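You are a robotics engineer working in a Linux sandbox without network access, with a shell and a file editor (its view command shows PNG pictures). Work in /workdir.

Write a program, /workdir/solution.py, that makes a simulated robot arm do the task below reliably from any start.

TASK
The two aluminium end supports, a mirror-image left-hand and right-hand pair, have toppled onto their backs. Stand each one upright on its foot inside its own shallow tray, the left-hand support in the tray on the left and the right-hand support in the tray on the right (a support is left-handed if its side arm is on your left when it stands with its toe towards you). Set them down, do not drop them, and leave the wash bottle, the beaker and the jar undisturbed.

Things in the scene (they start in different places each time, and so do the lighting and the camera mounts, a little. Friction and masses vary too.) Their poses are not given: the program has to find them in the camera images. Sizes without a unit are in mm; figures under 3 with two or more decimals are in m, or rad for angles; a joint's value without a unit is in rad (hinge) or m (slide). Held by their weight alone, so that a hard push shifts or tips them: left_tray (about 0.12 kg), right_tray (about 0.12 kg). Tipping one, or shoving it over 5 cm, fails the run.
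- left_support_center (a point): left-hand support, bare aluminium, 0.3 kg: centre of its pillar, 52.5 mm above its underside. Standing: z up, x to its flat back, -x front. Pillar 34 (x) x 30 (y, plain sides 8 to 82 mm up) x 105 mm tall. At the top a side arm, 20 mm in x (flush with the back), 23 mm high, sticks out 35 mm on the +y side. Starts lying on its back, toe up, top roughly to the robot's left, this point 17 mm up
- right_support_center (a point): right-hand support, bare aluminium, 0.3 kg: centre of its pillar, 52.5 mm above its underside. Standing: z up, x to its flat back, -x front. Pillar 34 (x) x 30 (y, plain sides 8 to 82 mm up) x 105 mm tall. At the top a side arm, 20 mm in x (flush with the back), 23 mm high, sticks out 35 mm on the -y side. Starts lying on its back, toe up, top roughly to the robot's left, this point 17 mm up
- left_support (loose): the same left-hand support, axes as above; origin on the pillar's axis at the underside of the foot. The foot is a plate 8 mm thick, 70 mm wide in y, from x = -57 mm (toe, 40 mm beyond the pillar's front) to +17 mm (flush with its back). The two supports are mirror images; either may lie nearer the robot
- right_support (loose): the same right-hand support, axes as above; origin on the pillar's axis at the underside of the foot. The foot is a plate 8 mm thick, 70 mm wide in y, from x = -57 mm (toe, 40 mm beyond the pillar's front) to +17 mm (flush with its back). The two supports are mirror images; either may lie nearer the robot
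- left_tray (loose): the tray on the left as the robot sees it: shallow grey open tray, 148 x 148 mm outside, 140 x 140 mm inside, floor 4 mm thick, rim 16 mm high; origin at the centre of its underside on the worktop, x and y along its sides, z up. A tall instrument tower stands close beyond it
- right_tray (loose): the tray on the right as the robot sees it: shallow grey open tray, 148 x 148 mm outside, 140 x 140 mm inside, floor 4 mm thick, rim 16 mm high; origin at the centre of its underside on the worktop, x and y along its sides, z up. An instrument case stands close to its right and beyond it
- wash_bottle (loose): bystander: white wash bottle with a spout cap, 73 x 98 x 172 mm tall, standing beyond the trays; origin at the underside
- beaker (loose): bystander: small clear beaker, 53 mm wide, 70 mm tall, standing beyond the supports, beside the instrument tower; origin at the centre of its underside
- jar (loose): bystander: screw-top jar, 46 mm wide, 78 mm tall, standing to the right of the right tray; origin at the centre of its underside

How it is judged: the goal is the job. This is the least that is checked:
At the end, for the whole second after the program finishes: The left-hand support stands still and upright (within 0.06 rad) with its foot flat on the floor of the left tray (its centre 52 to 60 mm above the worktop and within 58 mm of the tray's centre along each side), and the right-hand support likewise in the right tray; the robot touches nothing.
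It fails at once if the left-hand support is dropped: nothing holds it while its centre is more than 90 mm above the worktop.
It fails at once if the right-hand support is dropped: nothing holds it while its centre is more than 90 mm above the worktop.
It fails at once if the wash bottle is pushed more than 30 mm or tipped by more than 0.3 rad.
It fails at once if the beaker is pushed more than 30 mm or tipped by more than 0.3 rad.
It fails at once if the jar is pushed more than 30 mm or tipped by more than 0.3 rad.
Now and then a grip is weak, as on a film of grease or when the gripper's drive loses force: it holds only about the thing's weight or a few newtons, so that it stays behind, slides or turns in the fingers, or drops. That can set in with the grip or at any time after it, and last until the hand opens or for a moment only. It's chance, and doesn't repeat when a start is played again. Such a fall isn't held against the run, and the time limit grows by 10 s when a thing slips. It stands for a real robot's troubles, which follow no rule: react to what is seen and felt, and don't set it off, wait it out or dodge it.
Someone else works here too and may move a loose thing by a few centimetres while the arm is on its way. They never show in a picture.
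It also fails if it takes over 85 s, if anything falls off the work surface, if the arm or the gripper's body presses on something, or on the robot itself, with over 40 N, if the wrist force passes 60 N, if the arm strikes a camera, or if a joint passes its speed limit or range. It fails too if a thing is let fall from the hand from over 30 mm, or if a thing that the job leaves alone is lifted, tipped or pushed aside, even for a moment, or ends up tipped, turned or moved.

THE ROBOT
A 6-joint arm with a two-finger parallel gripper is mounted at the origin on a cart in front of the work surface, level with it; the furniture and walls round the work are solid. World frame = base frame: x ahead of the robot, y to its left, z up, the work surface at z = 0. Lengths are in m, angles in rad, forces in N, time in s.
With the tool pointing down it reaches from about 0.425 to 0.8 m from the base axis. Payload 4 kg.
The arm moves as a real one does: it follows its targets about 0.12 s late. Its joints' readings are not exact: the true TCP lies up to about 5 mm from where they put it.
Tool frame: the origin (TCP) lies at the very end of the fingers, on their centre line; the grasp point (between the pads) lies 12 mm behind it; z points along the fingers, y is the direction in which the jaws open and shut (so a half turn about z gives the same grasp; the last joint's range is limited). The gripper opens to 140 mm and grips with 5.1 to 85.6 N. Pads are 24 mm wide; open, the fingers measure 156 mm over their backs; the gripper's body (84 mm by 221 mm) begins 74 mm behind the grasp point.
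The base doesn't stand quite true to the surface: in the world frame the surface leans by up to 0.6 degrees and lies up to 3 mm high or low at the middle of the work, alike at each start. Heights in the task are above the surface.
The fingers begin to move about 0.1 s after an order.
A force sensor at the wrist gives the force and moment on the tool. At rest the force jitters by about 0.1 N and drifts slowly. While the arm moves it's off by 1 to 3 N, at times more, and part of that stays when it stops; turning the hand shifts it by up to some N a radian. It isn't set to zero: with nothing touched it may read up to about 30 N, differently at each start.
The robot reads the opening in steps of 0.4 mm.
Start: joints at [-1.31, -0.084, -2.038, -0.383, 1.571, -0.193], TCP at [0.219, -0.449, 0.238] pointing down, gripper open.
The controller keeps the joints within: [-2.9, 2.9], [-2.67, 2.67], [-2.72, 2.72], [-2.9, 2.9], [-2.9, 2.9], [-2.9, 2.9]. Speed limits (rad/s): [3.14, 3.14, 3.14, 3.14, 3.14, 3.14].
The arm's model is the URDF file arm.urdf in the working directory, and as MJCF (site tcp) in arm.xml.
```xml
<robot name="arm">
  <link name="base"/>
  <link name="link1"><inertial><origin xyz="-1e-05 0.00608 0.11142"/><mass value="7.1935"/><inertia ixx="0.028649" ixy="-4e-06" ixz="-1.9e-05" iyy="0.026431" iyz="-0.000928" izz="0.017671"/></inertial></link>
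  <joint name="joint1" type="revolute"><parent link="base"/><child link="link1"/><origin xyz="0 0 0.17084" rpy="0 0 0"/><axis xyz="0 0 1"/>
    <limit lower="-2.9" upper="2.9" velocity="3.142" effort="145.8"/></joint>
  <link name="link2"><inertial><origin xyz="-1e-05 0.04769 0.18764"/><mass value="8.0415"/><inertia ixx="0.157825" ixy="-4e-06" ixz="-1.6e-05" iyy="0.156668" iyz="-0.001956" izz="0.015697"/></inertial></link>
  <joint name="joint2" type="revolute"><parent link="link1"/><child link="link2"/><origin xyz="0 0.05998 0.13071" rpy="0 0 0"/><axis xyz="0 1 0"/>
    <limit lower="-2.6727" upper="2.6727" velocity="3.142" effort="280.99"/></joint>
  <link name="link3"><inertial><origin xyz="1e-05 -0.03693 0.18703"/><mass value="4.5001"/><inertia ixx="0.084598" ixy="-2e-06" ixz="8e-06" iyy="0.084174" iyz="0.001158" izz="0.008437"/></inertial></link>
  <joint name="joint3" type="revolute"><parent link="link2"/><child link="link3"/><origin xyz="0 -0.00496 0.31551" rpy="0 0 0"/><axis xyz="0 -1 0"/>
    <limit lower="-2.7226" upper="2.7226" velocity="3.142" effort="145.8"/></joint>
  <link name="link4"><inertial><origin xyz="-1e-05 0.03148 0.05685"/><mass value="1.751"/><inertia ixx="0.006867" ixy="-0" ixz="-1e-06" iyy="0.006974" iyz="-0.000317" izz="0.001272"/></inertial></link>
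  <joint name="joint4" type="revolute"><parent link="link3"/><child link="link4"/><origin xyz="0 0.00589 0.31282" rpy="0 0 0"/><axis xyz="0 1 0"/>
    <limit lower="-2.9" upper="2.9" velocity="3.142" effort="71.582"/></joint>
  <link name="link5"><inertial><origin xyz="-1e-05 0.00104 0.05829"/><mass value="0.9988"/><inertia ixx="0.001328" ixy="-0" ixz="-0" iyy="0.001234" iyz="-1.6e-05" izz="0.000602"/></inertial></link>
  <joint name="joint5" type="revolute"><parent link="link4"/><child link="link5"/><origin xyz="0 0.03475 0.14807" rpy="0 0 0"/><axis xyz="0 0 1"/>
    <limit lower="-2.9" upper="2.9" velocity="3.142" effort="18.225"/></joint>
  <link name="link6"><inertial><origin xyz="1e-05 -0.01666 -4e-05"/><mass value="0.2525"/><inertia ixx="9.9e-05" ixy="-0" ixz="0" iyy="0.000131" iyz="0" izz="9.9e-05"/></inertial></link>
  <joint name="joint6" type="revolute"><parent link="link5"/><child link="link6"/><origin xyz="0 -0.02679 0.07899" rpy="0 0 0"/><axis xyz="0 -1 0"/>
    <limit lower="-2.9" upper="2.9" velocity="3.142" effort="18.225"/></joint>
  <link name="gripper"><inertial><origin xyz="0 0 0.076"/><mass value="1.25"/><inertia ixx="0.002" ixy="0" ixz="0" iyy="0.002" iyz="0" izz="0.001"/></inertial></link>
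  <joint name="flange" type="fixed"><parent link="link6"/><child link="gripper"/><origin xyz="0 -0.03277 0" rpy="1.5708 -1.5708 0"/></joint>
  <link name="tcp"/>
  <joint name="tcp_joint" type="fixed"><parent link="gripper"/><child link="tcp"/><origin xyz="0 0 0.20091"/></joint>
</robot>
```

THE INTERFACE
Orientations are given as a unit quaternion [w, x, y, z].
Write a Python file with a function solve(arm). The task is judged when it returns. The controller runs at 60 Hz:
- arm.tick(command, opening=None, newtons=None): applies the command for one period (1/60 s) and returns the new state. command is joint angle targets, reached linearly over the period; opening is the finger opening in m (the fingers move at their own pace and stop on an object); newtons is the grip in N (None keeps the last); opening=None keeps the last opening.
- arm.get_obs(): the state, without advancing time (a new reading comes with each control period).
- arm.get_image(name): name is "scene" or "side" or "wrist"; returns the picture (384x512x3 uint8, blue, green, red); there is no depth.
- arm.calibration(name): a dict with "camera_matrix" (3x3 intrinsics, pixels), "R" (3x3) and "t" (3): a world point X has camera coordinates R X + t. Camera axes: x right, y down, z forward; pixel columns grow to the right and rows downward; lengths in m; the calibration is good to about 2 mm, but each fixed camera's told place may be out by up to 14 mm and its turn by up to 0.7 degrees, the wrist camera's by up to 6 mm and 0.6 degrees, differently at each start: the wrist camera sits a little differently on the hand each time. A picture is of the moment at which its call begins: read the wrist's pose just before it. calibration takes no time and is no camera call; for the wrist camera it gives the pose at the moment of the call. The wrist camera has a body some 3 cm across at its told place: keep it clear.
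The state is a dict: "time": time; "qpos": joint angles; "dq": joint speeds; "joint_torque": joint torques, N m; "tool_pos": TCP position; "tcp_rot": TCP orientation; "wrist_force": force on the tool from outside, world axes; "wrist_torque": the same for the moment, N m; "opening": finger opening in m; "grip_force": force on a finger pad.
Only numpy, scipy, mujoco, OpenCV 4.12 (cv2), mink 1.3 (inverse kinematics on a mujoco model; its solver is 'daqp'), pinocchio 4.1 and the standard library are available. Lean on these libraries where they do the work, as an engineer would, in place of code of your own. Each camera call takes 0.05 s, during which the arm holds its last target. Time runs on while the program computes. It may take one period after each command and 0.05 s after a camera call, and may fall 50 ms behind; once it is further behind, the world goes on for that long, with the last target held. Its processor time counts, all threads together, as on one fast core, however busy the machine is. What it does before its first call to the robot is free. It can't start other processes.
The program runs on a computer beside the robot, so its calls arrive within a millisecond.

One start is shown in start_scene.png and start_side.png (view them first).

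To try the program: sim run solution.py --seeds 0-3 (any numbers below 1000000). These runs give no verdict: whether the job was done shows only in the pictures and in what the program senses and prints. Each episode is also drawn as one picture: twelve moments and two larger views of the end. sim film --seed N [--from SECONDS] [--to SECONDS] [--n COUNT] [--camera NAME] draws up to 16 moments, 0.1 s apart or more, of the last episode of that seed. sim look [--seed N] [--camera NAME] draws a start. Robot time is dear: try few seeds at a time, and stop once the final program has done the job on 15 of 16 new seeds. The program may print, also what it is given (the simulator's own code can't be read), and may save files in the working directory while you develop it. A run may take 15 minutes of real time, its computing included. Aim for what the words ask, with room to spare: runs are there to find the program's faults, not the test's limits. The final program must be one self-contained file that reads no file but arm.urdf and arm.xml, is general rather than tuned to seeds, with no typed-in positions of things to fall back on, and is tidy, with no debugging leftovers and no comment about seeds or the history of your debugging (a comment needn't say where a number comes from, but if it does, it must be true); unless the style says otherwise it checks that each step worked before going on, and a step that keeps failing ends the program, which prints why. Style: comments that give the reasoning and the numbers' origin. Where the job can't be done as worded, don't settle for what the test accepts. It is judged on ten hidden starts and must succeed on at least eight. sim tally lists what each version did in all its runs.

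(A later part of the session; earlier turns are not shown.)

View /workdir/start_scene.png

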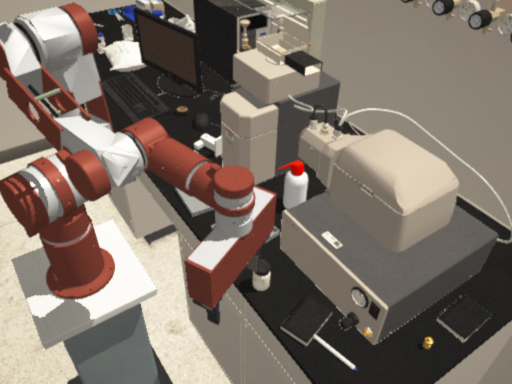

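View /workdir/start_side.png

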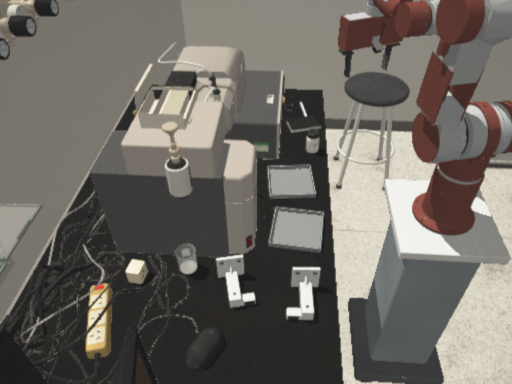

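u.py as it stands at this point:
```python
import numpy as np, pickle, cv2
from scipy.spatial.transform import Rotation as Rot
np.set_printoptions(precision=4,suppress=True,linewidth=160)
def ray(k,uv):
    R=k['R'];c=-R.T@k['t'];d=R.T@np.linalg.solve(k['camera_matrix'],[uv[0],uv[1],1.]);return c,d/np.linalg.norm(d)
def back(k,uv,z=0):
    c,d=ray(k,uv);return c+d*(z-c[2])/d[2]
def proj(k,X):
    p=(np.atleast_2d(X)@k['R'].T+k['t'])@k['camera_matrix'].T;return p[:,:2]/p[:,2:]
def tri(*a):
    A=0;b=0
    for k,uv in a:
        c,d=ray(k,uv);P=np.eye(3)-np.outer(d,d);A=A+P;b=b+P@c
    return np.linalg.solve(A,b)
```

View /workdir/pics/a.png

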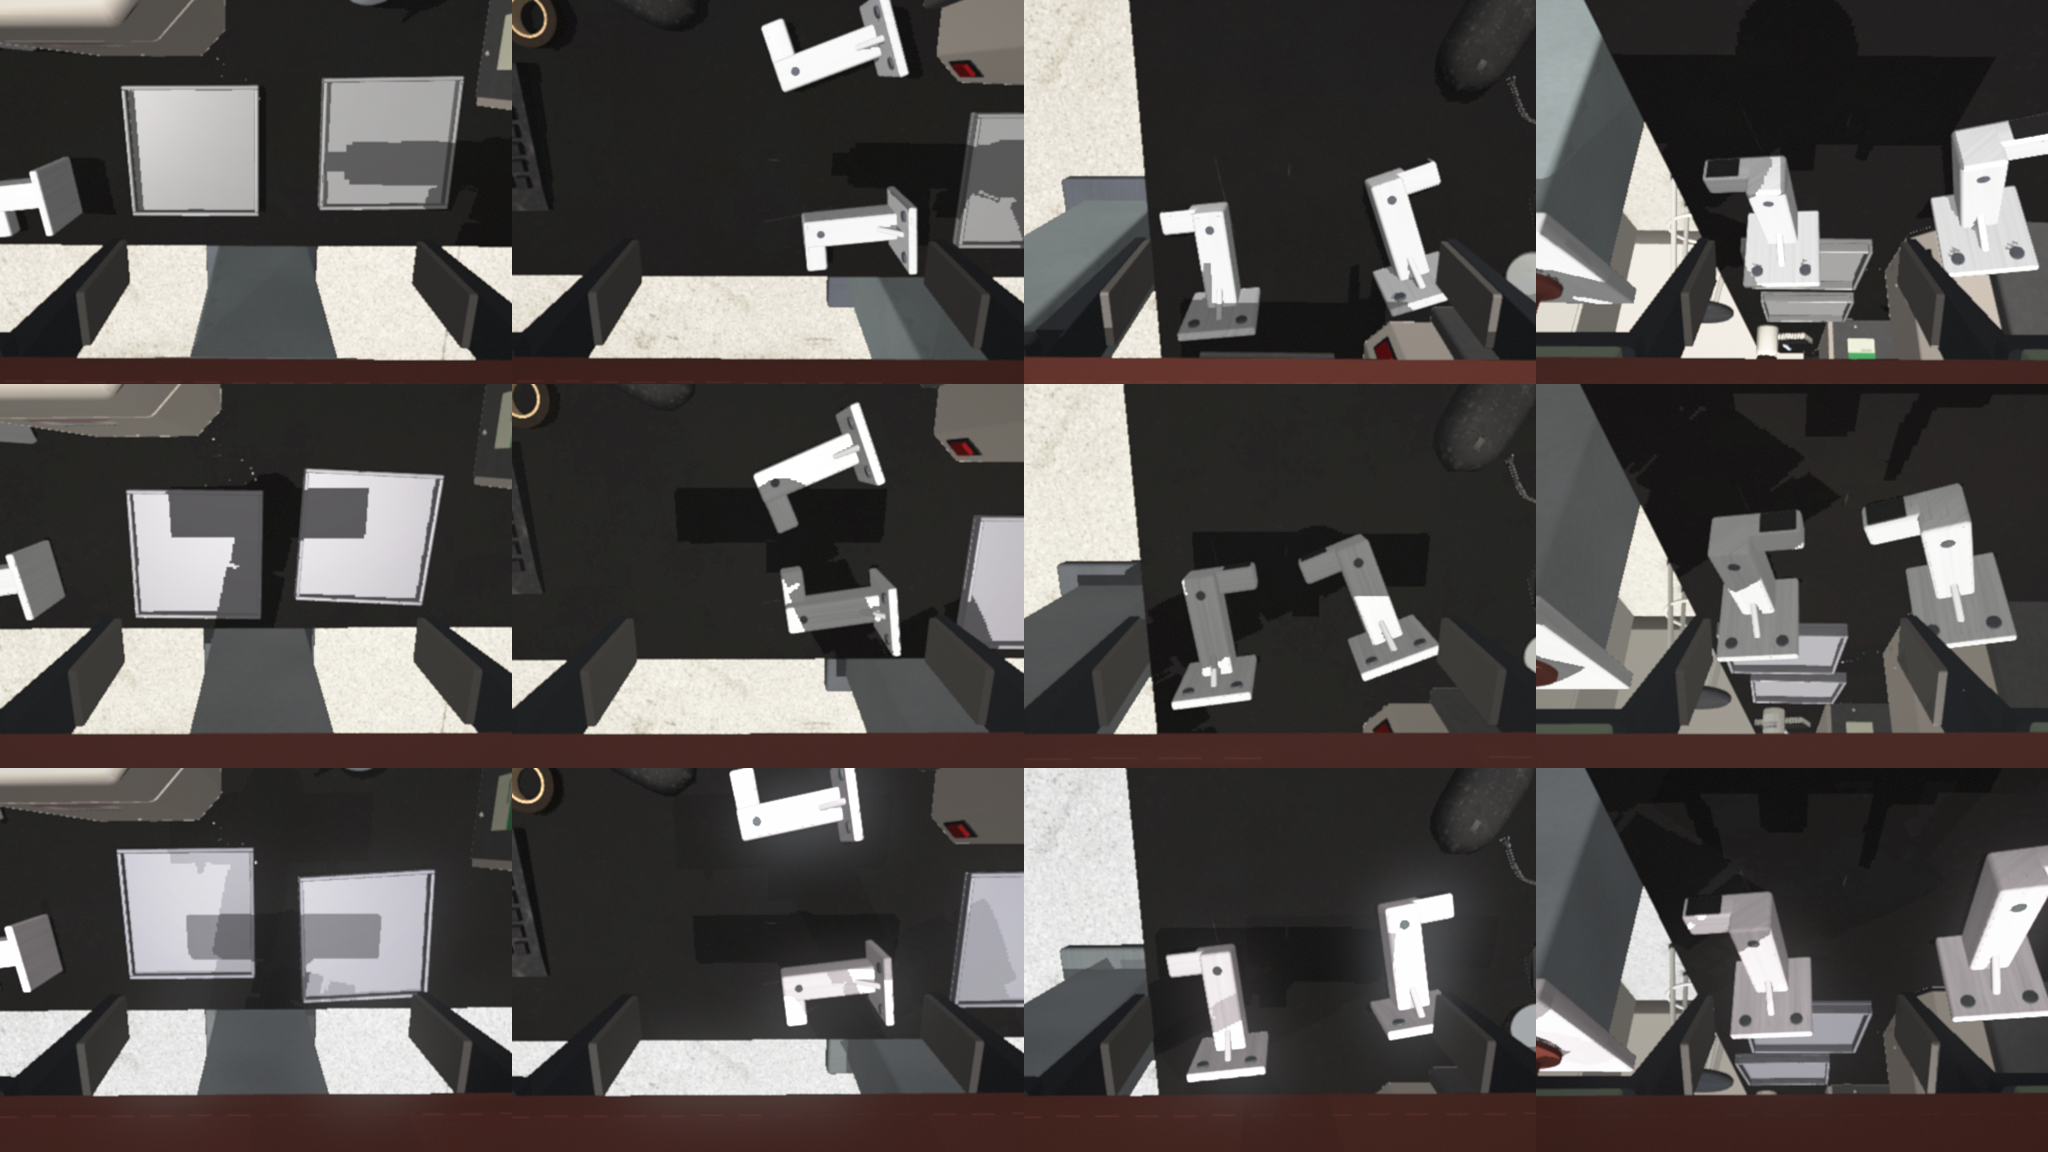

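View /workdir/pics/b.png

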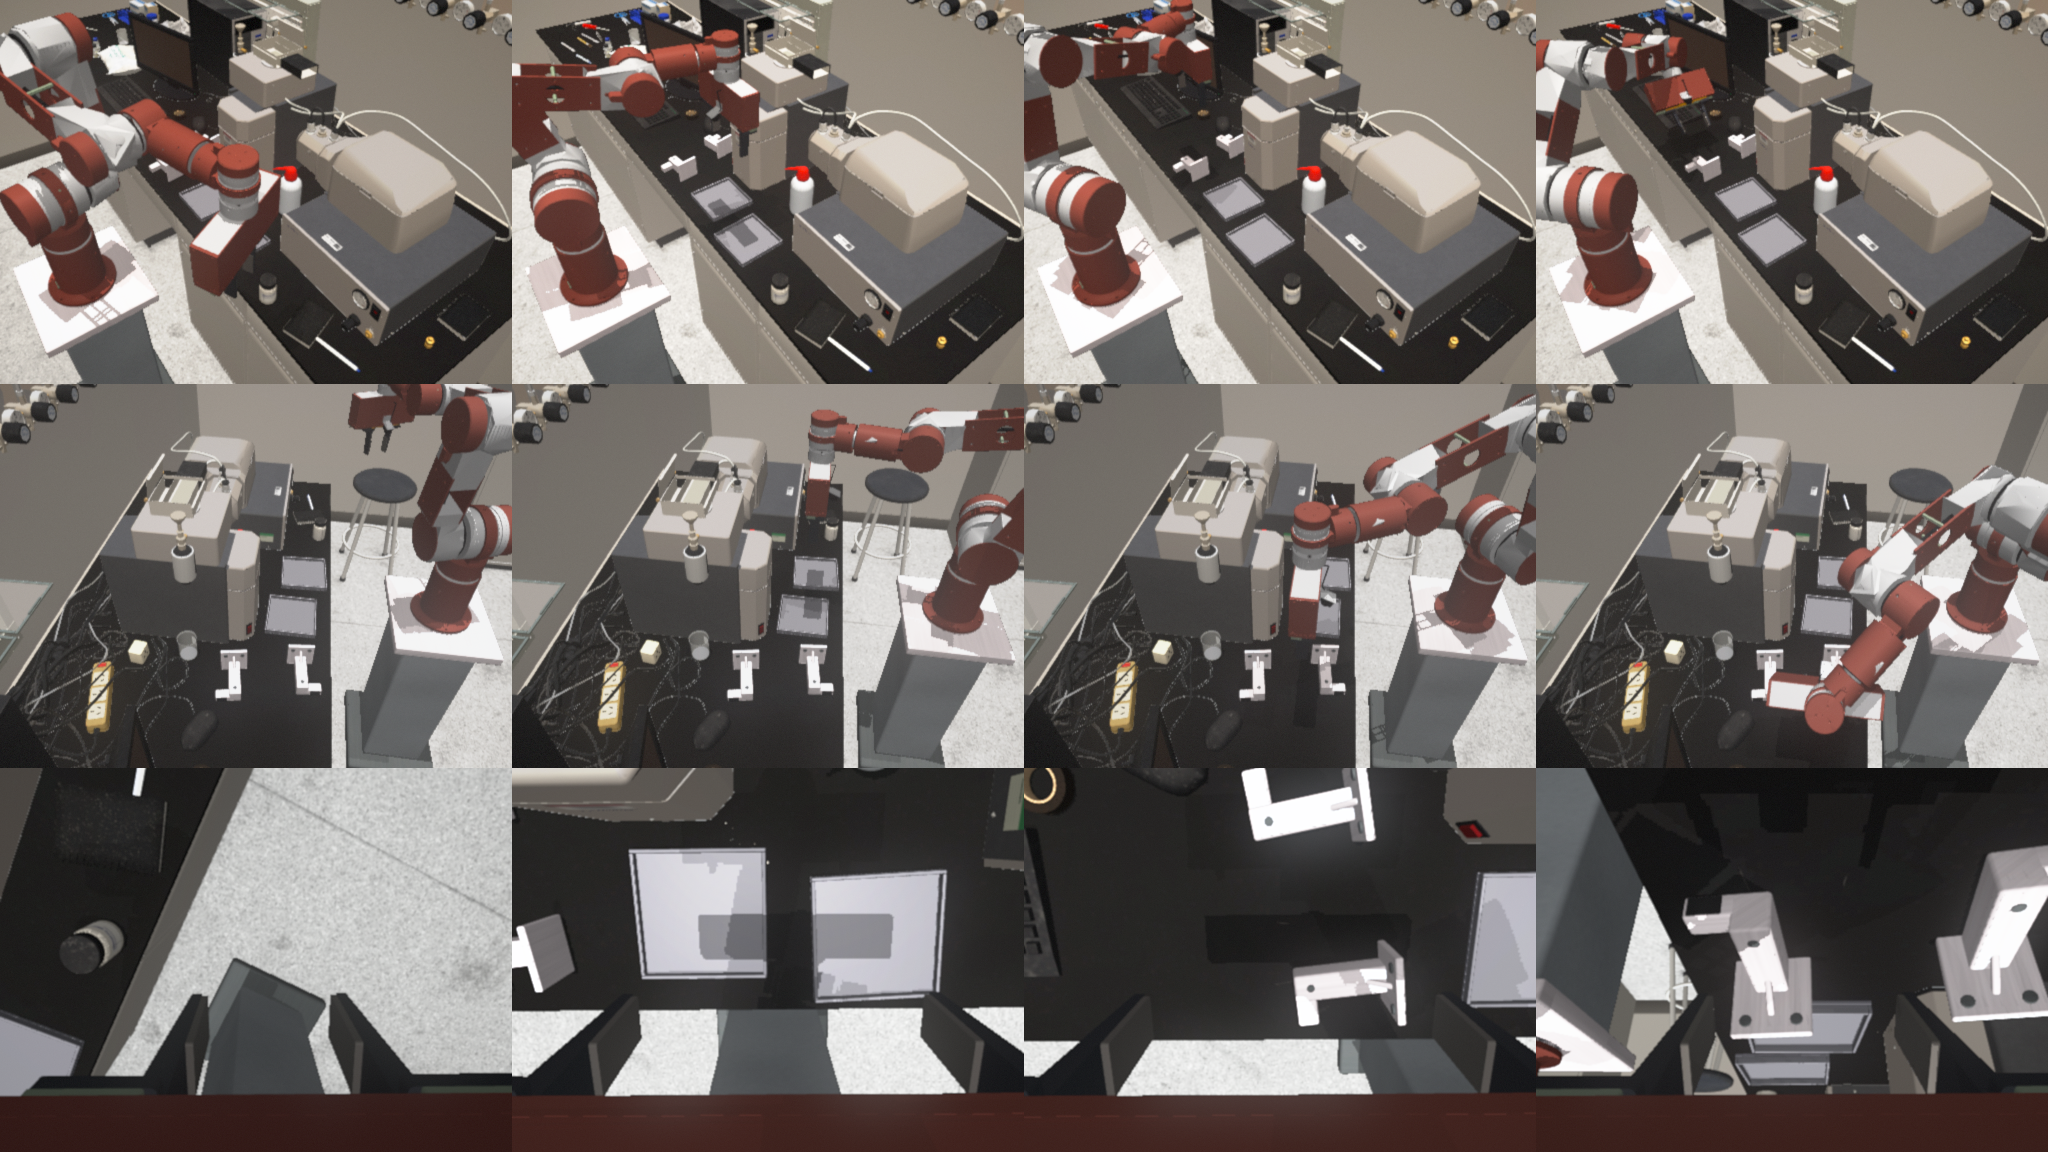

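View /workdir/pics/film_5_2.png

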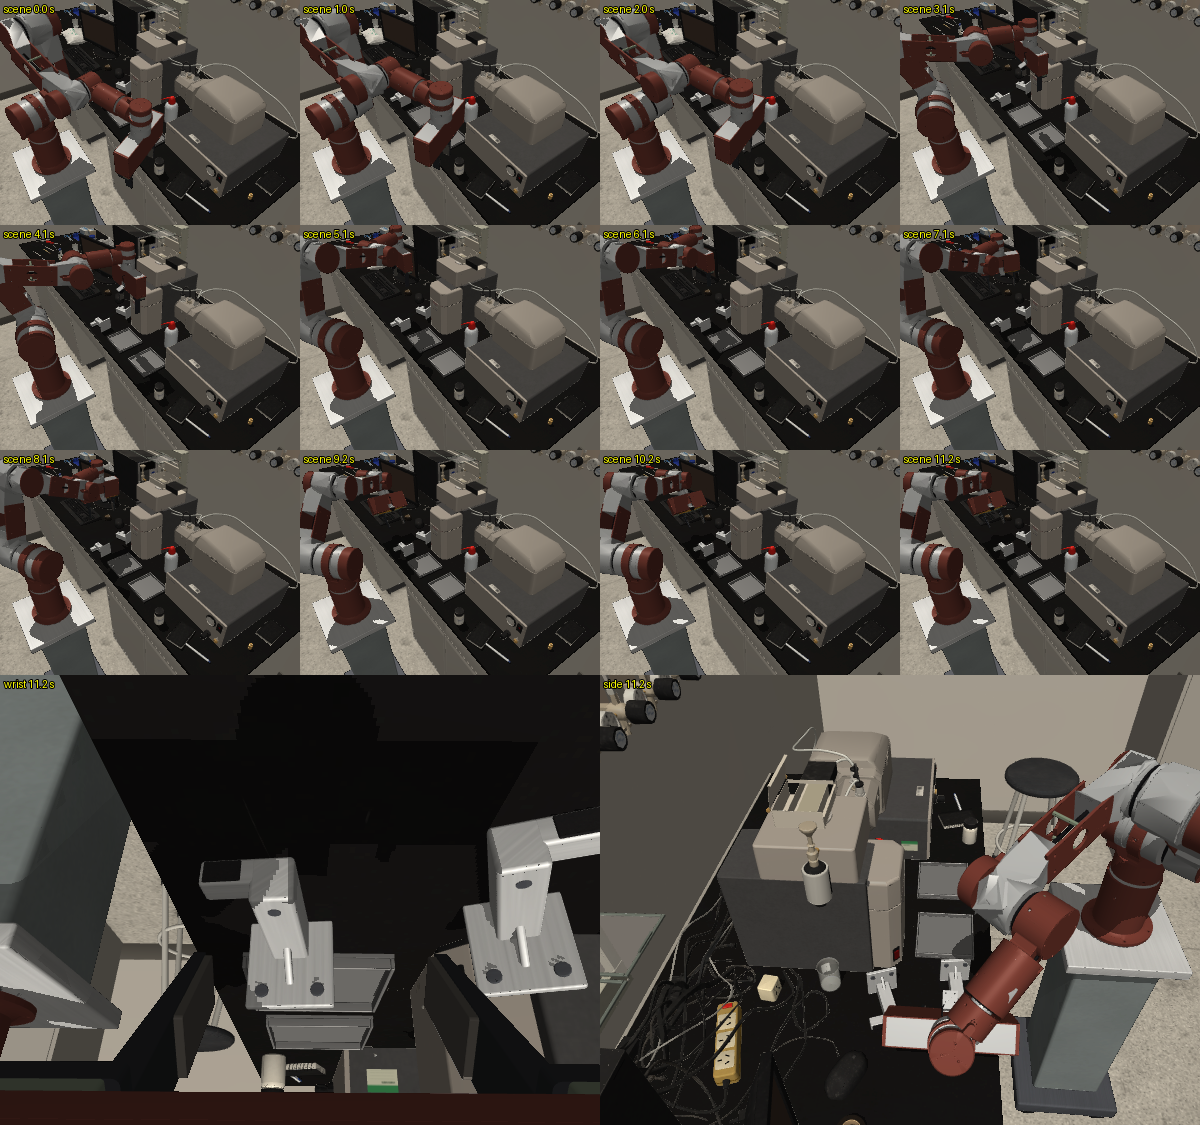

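```bash
cd /workdir; cat > geo.py <<'E'
from u import *
import mujoco
# body, a, b, radius
CYL=[('world',(0,0,0),(0,0,.24),.07),
('link1',(0,-.075,.131),(0,.06,.131),.07),
('link2',(0,0,0),(0,.125,0),.07),('link2',(0,.06,.0),(0,.06,.3155),.055),('link2',(0,0,.3155),(0,.125,.3155),.065),
('link3',(0,-.11,0),(0,0,0),.062),('link3',(0,-.05,0),(0,-.045,.313),.05),('link3',(0,-.10,.313),(0,0,.313),.047),
('link4',(0,0,0),(0,.075,0),.045),('link4',(0,.035,0),(0,.035,.2),.042),
('link5',(0,.05,.079),(0,-.085,.079),.04)]
BOX=[('gripper',(-.042,-.111,.02),(.042,.111,.115)),
('gripper',(-.012,.07,.115),(.012,.078,.201)),('gripper',(-.012,-.078,.115),(.012,-.07,.201)),
('world',(.55,.05,0),(.66,.215,.28)),('world',(.62,.05,0),(1,.225,.28)),('world',(.64,.05,0),(.85,.235,.39)),
('world',(.505,-.61,0),(.95,-.215,.15)),('world',(.38,.62,0),(.54,1.05,.03)),('world',(.59,.45,0),(.69,.56,.04)),('world',(.64,.56,0),(.72,1.05,.36))]
m=mujoco.MjModel.from_xml_path('arm.xml');d=mujoco.MjData(m)
def draw(img,k,q,s=2,wrist=False):
    img=cv2.resize(img,None,fx=s,fy=s,interpolation=cv2.INTER_CUBIC);img=(255*(img/255)**.6).astype(np.uint8)
    d.qpos[:]=q;mujoco.mj_kinematics(m,d)
    def P(b,X):
        B=d.body(b);X=np.array(X)@B.xmat.reshape(3,3).T+B.xpos
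        if (X@k['R'][2]+k['t'][2]).min()<.03:return None
        return ((proj(k,X)+.5)*s).astype(np.int32)
    for b,a,c,r in CYL:
        a=np.array(a,float);c=np.array(c,float);u,v=np.linalg.svd((c-a)[None])[2][1:]
        ring=np.array([r*(u*np.cos(t)+v*np.sin(t)) for t in np.linspace(0,6.28,24)])
        p=P(b,np.vstack([a+ring,c+ring]))
        if p is not None:cv2.polylines(img,[cv2.convexHull(p)],True,(0,255,0))
    for b,lo,hi in BOX:
        p=P(b,[[(lo,hi)[i>>j&1][j] for j in range(3)] for i in range(8)])
        if p is None:continue
        for i in range(8):
            for j in range(3):cv2.line(img,p[i],p[i^(1<<j)],(255,255,0))
    return img
if __name__=='__main__':
    out,log=pickle.load(open('d/p1_100639.pkl','rb'))
    cv2.imwrite('pics/a.png',np.vstack([np.hstack([draw(*out[i][c],out[i]['obs']['qpos']) for i,c in r]) for r in [[(0,'scene'),(5,'scene')],[(2,'side'),(5,'side')]]]))
    cv2.imwrite('pics/b.png',np.vstack([np.hstack([draw(*out[i][c],out[i]['obs']['qpos']) for i,c in r]) for r in [[(0,'wrist'),(2,'wrist')],[(3,'wrist'),(4,'wrist')]]]))
    import matplotlib
E
python3 geo.py
```

View /workdir/pics/a.png

View /workdir/pics/b.png

```text
Traceback (most recent call last):
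  File "/workdir/geo.py", line 37, in <module>
    import matplotlib
ModuleNotFoundError: No module named 'matplotlib'
```

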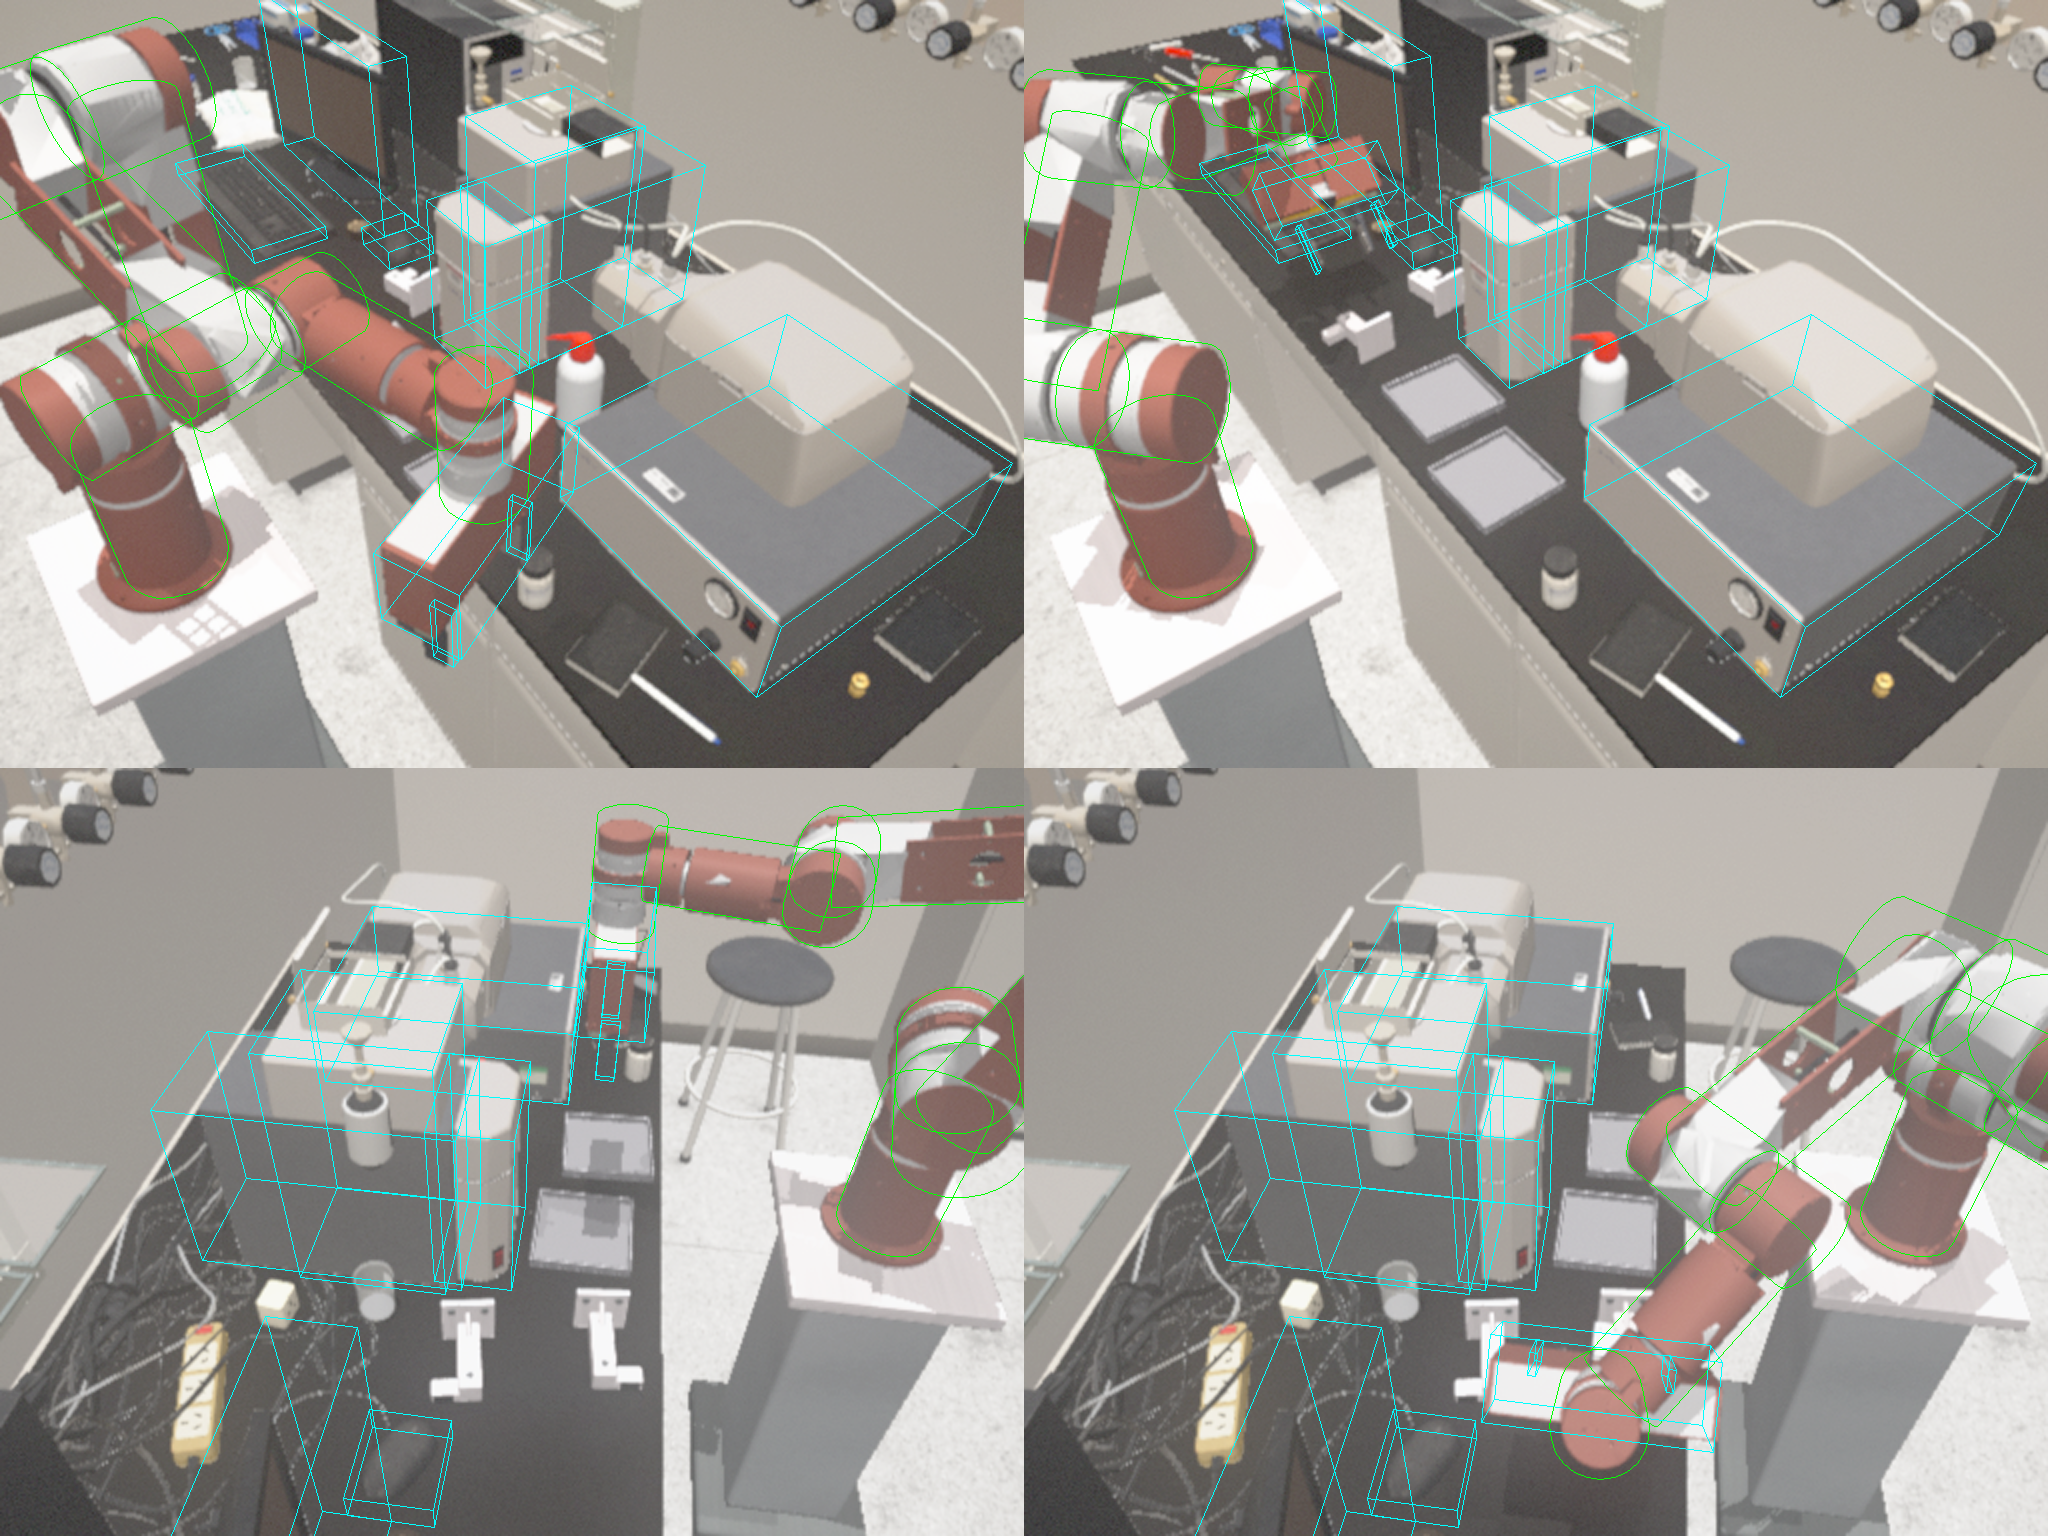

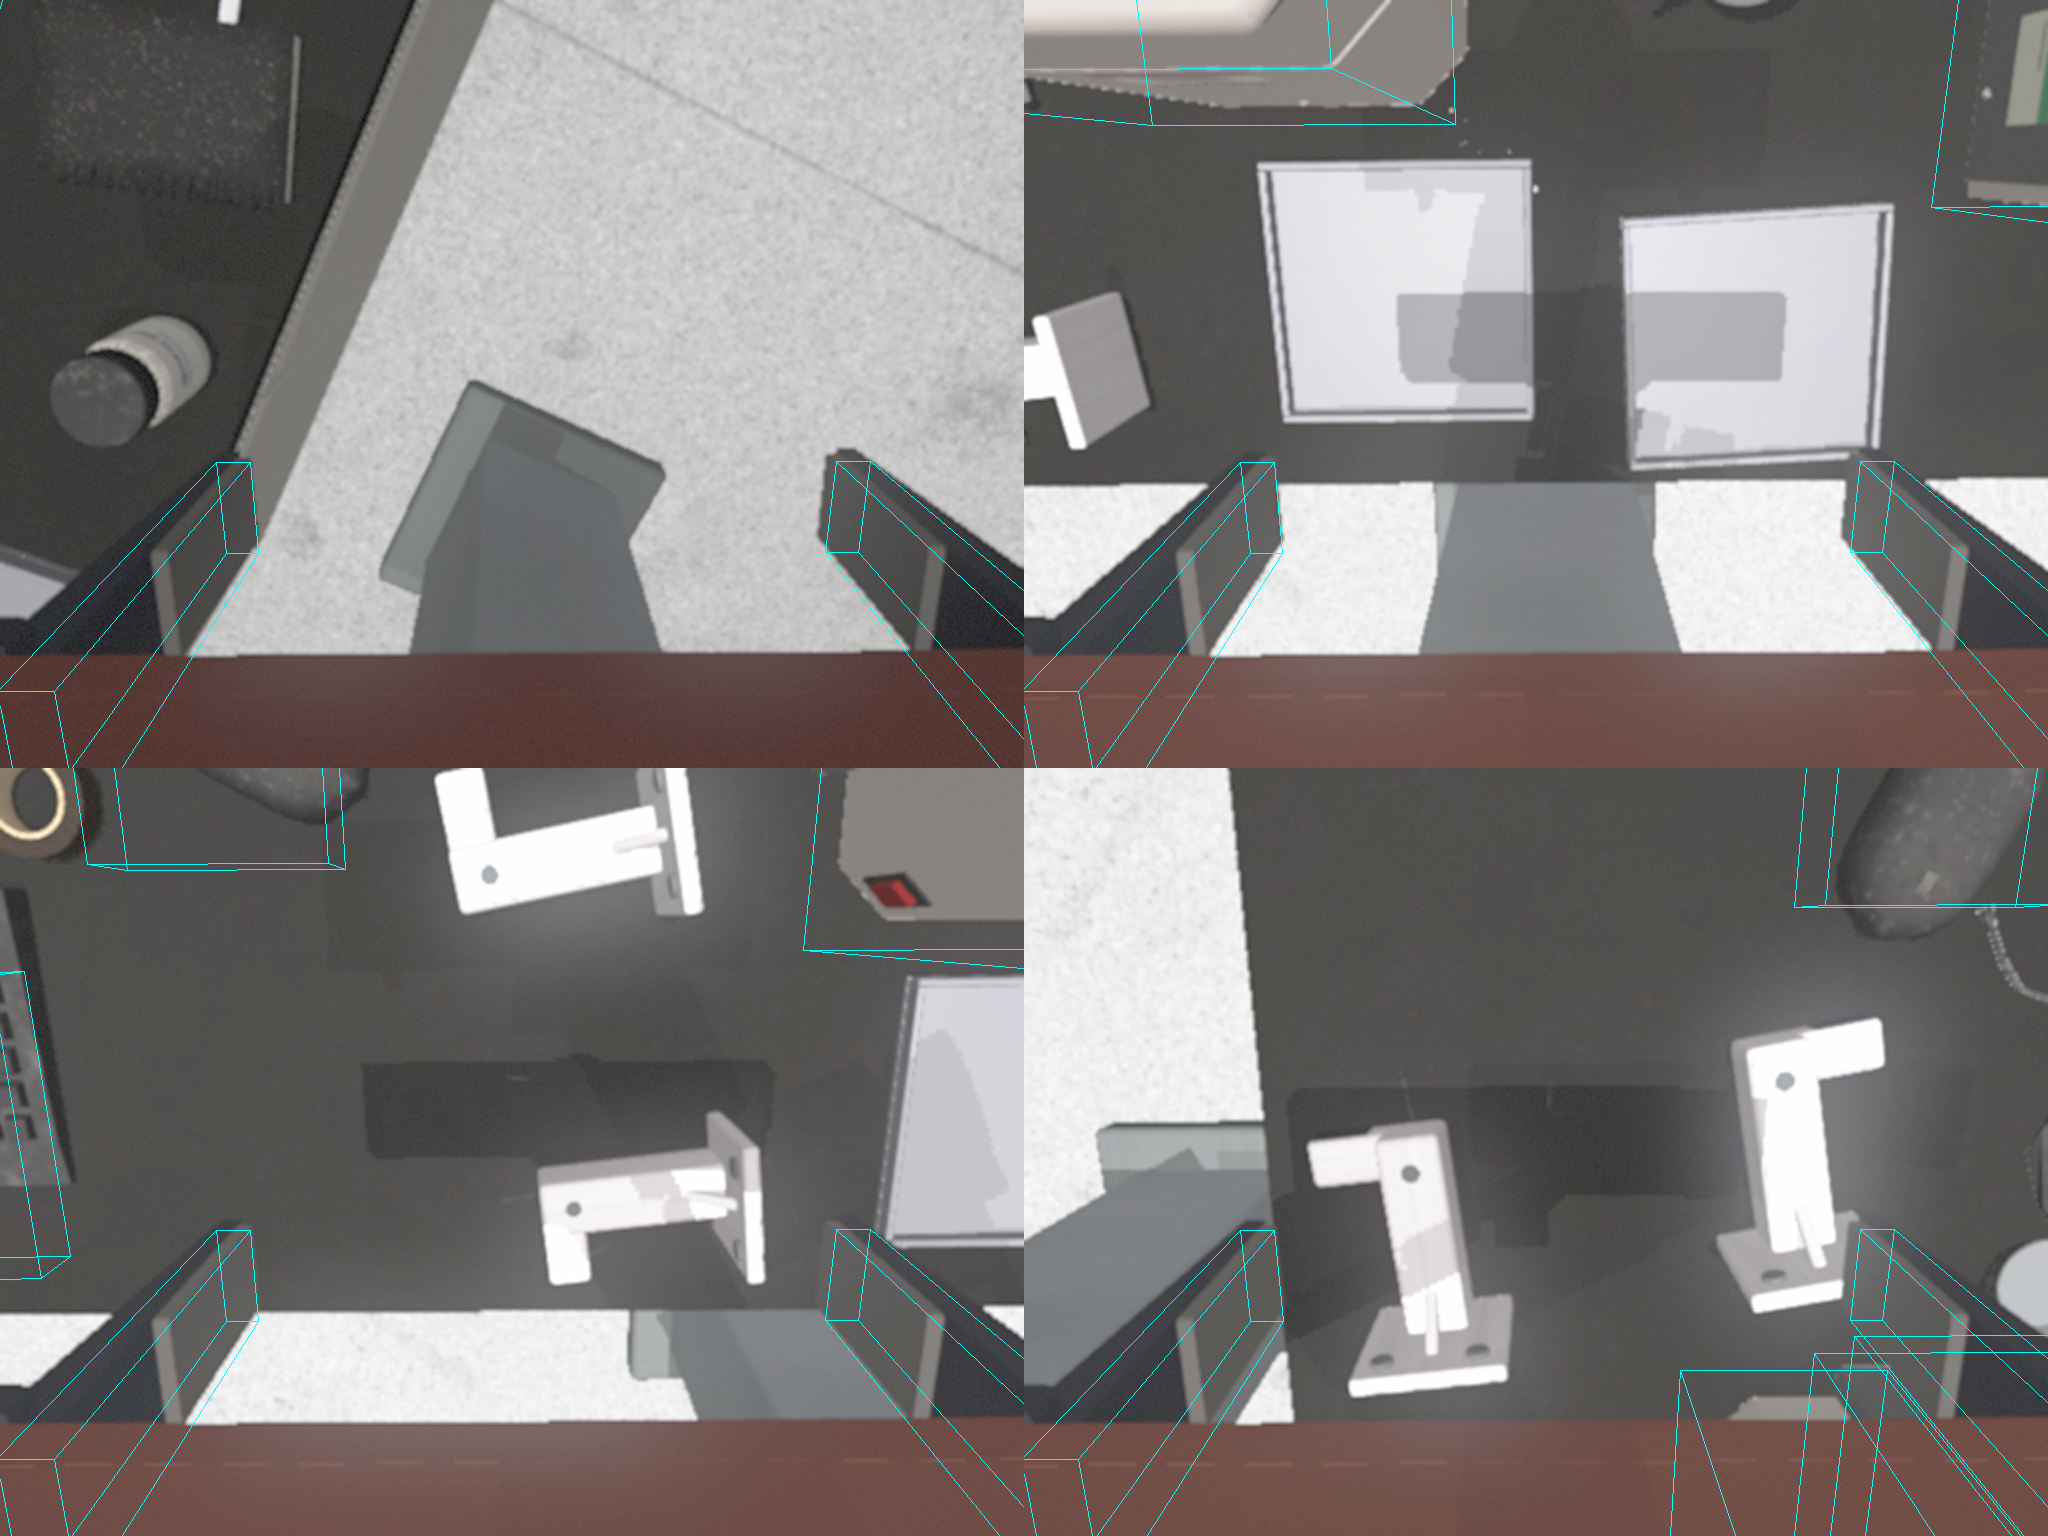

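```bash
cd /workdir; cat > k.py <<'E'
from geo import *
import mink,time
spec=mujoco.MjSpec.from_file('arm.xml');G=mujoco.mjtGeom
for b,a,c,r in CYL: spec.body(b).add_geom(type=G.mjGEOM_CYLINDER,fromto=[*a,*c],size=[r,0,0])
B=[b for i,b in enumerate(BOX) if i not in(1,2)]+[('gripper',(.065,-.025,0),(.1,.01,.04)),('world',(.33,-1,-.1),(1,1,0)),('world',(.365,-.31,0),(.415,-.255,.08)),('world',(.6,-.14,0),(.69,-.05,.175))]
for b,lo,hi in B: spec.body(b).add_geom(type=G.mjGEOM_BOX,pos=np.add(lo,hi)/2,size=np.subtract(hi,lo)/2)
M=spec.compile();Dd=mujoco.MjData(M);M.geom_margin[:]=.04
cfg=mink.Configuration(m);task=mink.FrameTask('tcp','site',1,.3,lm_damping=1e-2)
def ik(p,R,q):
    cfg.update(np.array(q));task.set_target(mink.SE3.from_rotation_and_translation(mink.SO3.from_matrix(R),np.array(p,float)))
    for i in range(40):
        v=mink.solve_ik(cfg,[task],1,'daqp',damping=1e-6,limits=[]);cfg.integrate_inplace(v*min(1,.5/max(1e-9,abs(v).max())),1)
        if abs(v).max()<1e-4:return cfg.q.copy(),i
    return None,i
def clr(q):
    Dd.qpos[:]=q;mujoco.mj_kinematics(M,Dd);mujoco.mj_collision(M,Dd);s=e=.08
    for c in Dd.contact:
        a,b=sorted(M.geom_bodyid[c.geom])
        if b-a<3 :continue
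        if a==0 and min(c.geom)>0:e=min(e,c.dist)
        else:s=min(s,c.dist)
    return s,e
t=time.process_time();n=0
for P in [(.455,.11),(.425,.11),(.42,-.09),(.45,-.09)]:
  for al in (35,45,55):
    print(P,al,end=': ')
    for yaw in [-130,-115,-100,-85,-70,-55,-40,40,55,70,85,100,115]:
        a=np.radians(al);R=Rot.from_euler('z',yaw,degrees=True).as_matrix()@np.array([[np.sin(a),0,np.cos(a)],[0,-1,0],[np.cos(a),0,-np.sin(a)]])
        p=np.array([*P,.056])+R[:,2]*.012
        q,i=ik(p,R,[np.arctan2(P[1],P[0])-.2,.3,-2.2,-.8,1.57,-np.radians(yaw)]);n+=i+1
        print(yaw,'--' if q is None else '(%d,%d,%.2f)'%(*(np.array(clr(q))*1000),q[2]),end=' ')
    print()
print((time.process_time()-t)/n,n/156)
t=time.process_time()
for i in range(100):mujoco.mj_kinematics(M,Dd);mujoco.mj_collision(M,Dd)
print((time.process_time()-t)/100)
out,log=pickle.load(open('d/p1_100639.pkl','rb'))
for i in list(range(0,60,4))+list(range(90,215,5)):
    q,o=log[i];print(i,o['opening'],abs(q-o['qpos']).max().round(4),o['wrist_force'],o['wrist_torque'])
E
python3 k.py
```

```text
(0.455, 0.11) 35: -130 (19,-94,-1.33) -115 (80,-69,-1.54) -100 (80,-35,-1.78) -85 (80,-12,-2.05) -70 (80,3,-2.27) -55 (80,80,-2.31) -40 (80,80,-2.20) 40 (-22,80,-2.34) 55 (-9,80,-2.53) 70 (38,12,-2.59) 85 (80,-12,-2.39) 100 (80,-27,-2.11) 115 (18,-50,-1.85) 
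(0.455, 0.11) 45: -130 (21,-85,-1.59) -115 (80,-68,-1.75) -100 (80,-35,-1.95) -85 (80,-13,-2.15) -70 (80,-1,-2.32) -55 (80,17,-2.38) -40 (80,80,-2.35) 40 (-11,80,-2.48) 55 (4,-301,-2.58) 70 (80,-1,-2.59) 85 (80,-13,-2.44) 100 (80,-27,-2.23) 115 (21,-50,-2.01) 
(0.455, 0.11) 55: -130 (80,-74,-1.81) -115 (80,-61,-1.93) -100 (80,-35,-2.08) -85 (80,-14,-2.23) -70 (80,-6,-2.35) -55 (80,8,-2.42) -40 (80,29,-2.44) 40 (6,42,-2.56) 55 (22,-307,-2.60) 70 (80,-6,-2.57) 85 (80,-14,-2.46) 100 (80,-27,-2.31) 115 (80,-50,-2.14) 
(0.425, 0.11) 35: -130 (19,-64,-1.46) -115 (80,-42,-1.65) -100 (80,-6,-1.88) -85 (80,80,-2.13) -70 (80,80,-2.36) -55 (80,80,-2.40) -40 (20,80,-2.28) 40 (-59,80,-2.40) 55 (-42,80,-2.63) 70 (12,80,-2.69) 85 (80,80,-2.48) 100 (80,80,-2.21) 115 (18,-23,-1.96) 
(0.425, 0.11) 45: -130 (20,-55,-1.70) -115 (80,-38,-1.86) -100 (80,-6,-2.04) -85 (80,80,-2.24) -70 (80,80,-2.40) -55 (80,80,-2.47) -40 (30,80,-2.42) 40 (-45,80,-2.54) 55 (-27,80,-2.67) 70 (13,80,-2.69) 85 (80,80,-2.54) 100 (80,80,-2.33) 115 (20,-23,-2.12) 
(0.425, 0.11) 55: -130 (80,-44,-1.92) -115 (80,-31,-2.03) -100 (80,-6,-2.18) -85 (80,80,-2.32) -70 (80,80,-2.44) -55 (80,80,-2.51) -40 (32,80,-2.52) 40 (-25,80,-2.64) 55 (-9,80,-2.69) 70 (22,80,-2.67) 85 (80,80,-2.57) 100 (80,80,-2.41) 115 (80,-23,-2.24) 
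(0.42, -0.09) 35: -130 (80,-61,-1.86) -115 (80,-10,-2.10) -100 (80,-2,-2.34) -85 (80,80,-2.44) -70 (24,80,-2.33) -55 (-20,80,-2.20) -40 (-44,80,-2.14) 40 (-10,8,-2.74) 55 (80,17,-2.56) 70 (80,11,-2.29) 85 (18,-15,-2.04) 100 (17,-24,-1.81) 115 (17,-15,-1.62) 
(0.42, -0.09) 45: -130 (80,-41,-2.03) -115 (80,2,-2.23) -100 (80,11,-2.40) -85 (80,80,-2.49) -70 (80,80,-2.46) -55 (-7,80,-2.39) -40 (-40,80,-2.34) 40 (-7,-189,-2.73) 55 (80,30,-2.61) 70 (80,11,-2.40) 85 (80,-15,-2.19) 100 (18,-10,-2.00) 115 (17,0,-1.83) 
(0.42, -0.09) 55: -130 (80,-10,-2.18) -115 (80,50,-2.32) -100 (80,29,-2.45) -85 (80,80,-2.53) -70 (80,80,-2.55) -55 (6,80,-2.53) -40 (-12,80,-2.51) 40 (3,34,-2.72) 55 (80,30,-2.63) 70 (80,11,-2.48) 85 (80,-1,-2.31) 100 (20,17,-2.16) 115 (80,26,-2.02) 
(0.45, -0.09) 35: -130 (80,-78,-1.73) -115 (80,-40,-1.99) -100 (80,-7,-2.24) -85 (80,80,-2.35) -70 (80,80,-2.27) -55 (-6,80,-2.15) -40 (-29,80,-2.10) 40 (11,14,-2.63) 55 (80,5,-2.50) 70 (80,-16,-2.23) 85 (19,-45,-1.96) 100 (17,-29,-1.72) 115 (17,-33,-1.50) 
(0.45, -0.09) 45: -130 (80,-55,-1.91) -115 (80,-27,-2.12) -100 (80,6,-2.30) -85 (80,80,-2.40) -70 (80,80,-2.39) -55 (80,80,-2.33) -40 (-21,80,-2.30) 40 (18,20,-2.64) 55 (80,5,-2.53) 70 (80,-16,-2.33) 85 (80,-26,-2.11) 100 (18,-14,-1.91) 115 (17,-11,-1.73) 
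(0.45, -0.09) 55: -130 (80,-22,-2.06) -115 (80,-7,-2.21) -100 (80,23,-2.35) -85 (80,80,-2.44) -70 (80,80,-2.46) -55 (80,80,-2.46) -40 (18,80,-2.45) 40 (29,20,-2.62) 55 (80,5,-2.54) 70 (80,-16,-2.39) 85 (80,-1,-2.23) 100 (20,12,-2.07) 115 (80,15,-1.92) 
0.00013973791504018378 5.583333333333333
6.176304000000022e-05
0 0.140494 0.0092 [-10.0156  -1.0045  -2.9635] [-0.0525  0.2776  0.0658]
4 0.140494 0.01 [-9.9299 -0.984  -3.0845] [-0.0483  0.2749  0.0661]
8 0.135552 0.0131 [-9.771  -1.3071 -3.3388] [-0.0293  0.2837  0.0706]
12 0.123197 0.0167 [-10.5253  -0.5493  -4.0608] [-0.0272  0.2834  0.0653]
16 0.10907700000000001 0.0204 [-10.3072  -0.1264  -3.3244] [-0.0392  0.2649  0.0619]
20 0.094251 0.0261 [-9.8152 -0.6598 -3.586 ] [-0.0262  0.2692  0.0588]
24 0.07942500000000001 0.0335 [-10.896   -0.703   -4.5597] [-0.0345  0.2705  0.0656]
28 0.066011 0.0389 [-10.0063  -1.2566  -3.235 ] [-0.034   0.2705  0.0586]
32 0.061422000000000004 0.0417 [-10.5788  -1.0895  -3.2184] [-0.0319  0.2694  0.0596]
36 0.060363 0.0414 [-10.4406   0.0082  -2.83  ] [-0.0386  0.2631  0.0688]
40 0.06001 0.0382 [-9.0553 -0.616  -2.6994] [-0.0287  0.272   0.0629]
44 0.06001 0.0326 [-8.1803  0.1115 -3.2342] [-0.0218  0.2676  0.0605]
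48 0.06001 0.0251 [-9.8296 -0.8439 -3.5389] [-0.0093  0.2756  0.0598]
52 0.06001 0.0168 [-9.6514 -0.4186 -2.4856] [-0.0346  0.288   0.0593]
56 0.06001 0.0092 [-9.3361 -0.4821 -1.9553] [-0.0281  0.2749  0.0619]
90 0.06001 0.0001 [-9.7921 -0.8352 -2.9084] [-0.0307  0.2801  0.0646]
95 0.06001 0.0034 [-10.1853  -0.9325  -2.904 ] [-0.0396  0.2917  0.0616]
100 0.0706 0.0168 [-10.2934  -1.1553  -2.7207] [-0.0697  0.3548  0.0594]
105 0.087897 0.0392 [-10.8115  -1.1899  -1.2913] [-0.1268  0.4226  0.0553]
110 0.106253 0.0664 [-12.6904  -0.1473  -2.5644] [-0.1287  0.4262  0.048 ]
115 0.12460900000000001 0.0951 [-11.5304  -2.2907  -3.3331] [-0.1687  0.4106  0.0392]
120 0.136964 0.1213 [-12.9117  -0.3841  -2.6849] [-0.1995  0.3703  0.0358]
125 0.139435 0.1423 [-8.9833 -3.8843 -6.224 ] [-0.1962  0.29    0.0284]
130 0.139788 0.1561 [-8.6826 -5.2324 -2.2344] [-0.1705  0.2147  0.0261]
135 0.14014100000000002 0.1614 [-9.5239 -2.5142 -4.9523] [-0.1121  0.1369  0.0179]
140 0.14014100000000002 0.1578 [-7.448  -3.2317  0.2357] [-0.0543  0.1029  0.0062]
145 0.14014100000000002 0.1457 [-5.4344 -0.6378 -2.3134] [ 0.0276  0.0815 -0.004 ]
150 0.14014100000000002 0.126 [-7.6414 -1.6982 -2.1471] [ 0.0992  0.092  -0.0034]
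155 0.14014100000000002 0.1007 [-6.8566  1.7813 -0.5512] [ 0.1507  0.1352 -0.0095]
160 0.14014100000000002 0.0721 [-8.1989  3.2951 -3.7912] [ 0.1715  0.1718 -0.0157]
165 0.14014100000000002 0.0436 [-7.6829 -0.2621 -4.656 ] [ 0.1839  0.1879 -0.0152]
170 0.14014100000000002 0.0193 [-7.9057  0.3208 -2.0534] [ 0.1644  0.2171 -0.0214]
175 0.14014100000000002 0.0044 [-7.1526 -0.3485 -3.5716] [ 0.115   0.2115 -0.0313]
180 0.14014100000000002 0.0009 [-7.1984 -1.4657 -2.5234] [ 0.0271  0.1975 -0.0355]
185 0.14014100000000002 0.0008 [-7.1811 -1.7933 -2.7536] [-0.0225  0.1906 -0.0303]
190 0.14014100000000002 0.0008 [-7.2529 -1.556  -2.7342] [-0.0088  0.1839 -0.0303]
195 0.14014100000000002 0.0008 [-7.0736 -1.6329 -2.5194] [-0.0056  0.1813 -0.025 ]
200 0.14014100000000002 0.0008 [-7.2832 -1.6764 -3.0514] [ 0.0037  0.1837 -0.0297]
205 0.14014100000000002 0.0008 [-7.7294 -1.5036 -2.9515] [-0.0025  0.195  -0.0385]
210 0.14014100000000002 0.0065 [-7.6314 -2.0415 -2.9506] [-0.021   0.2011 -0.0335]
```

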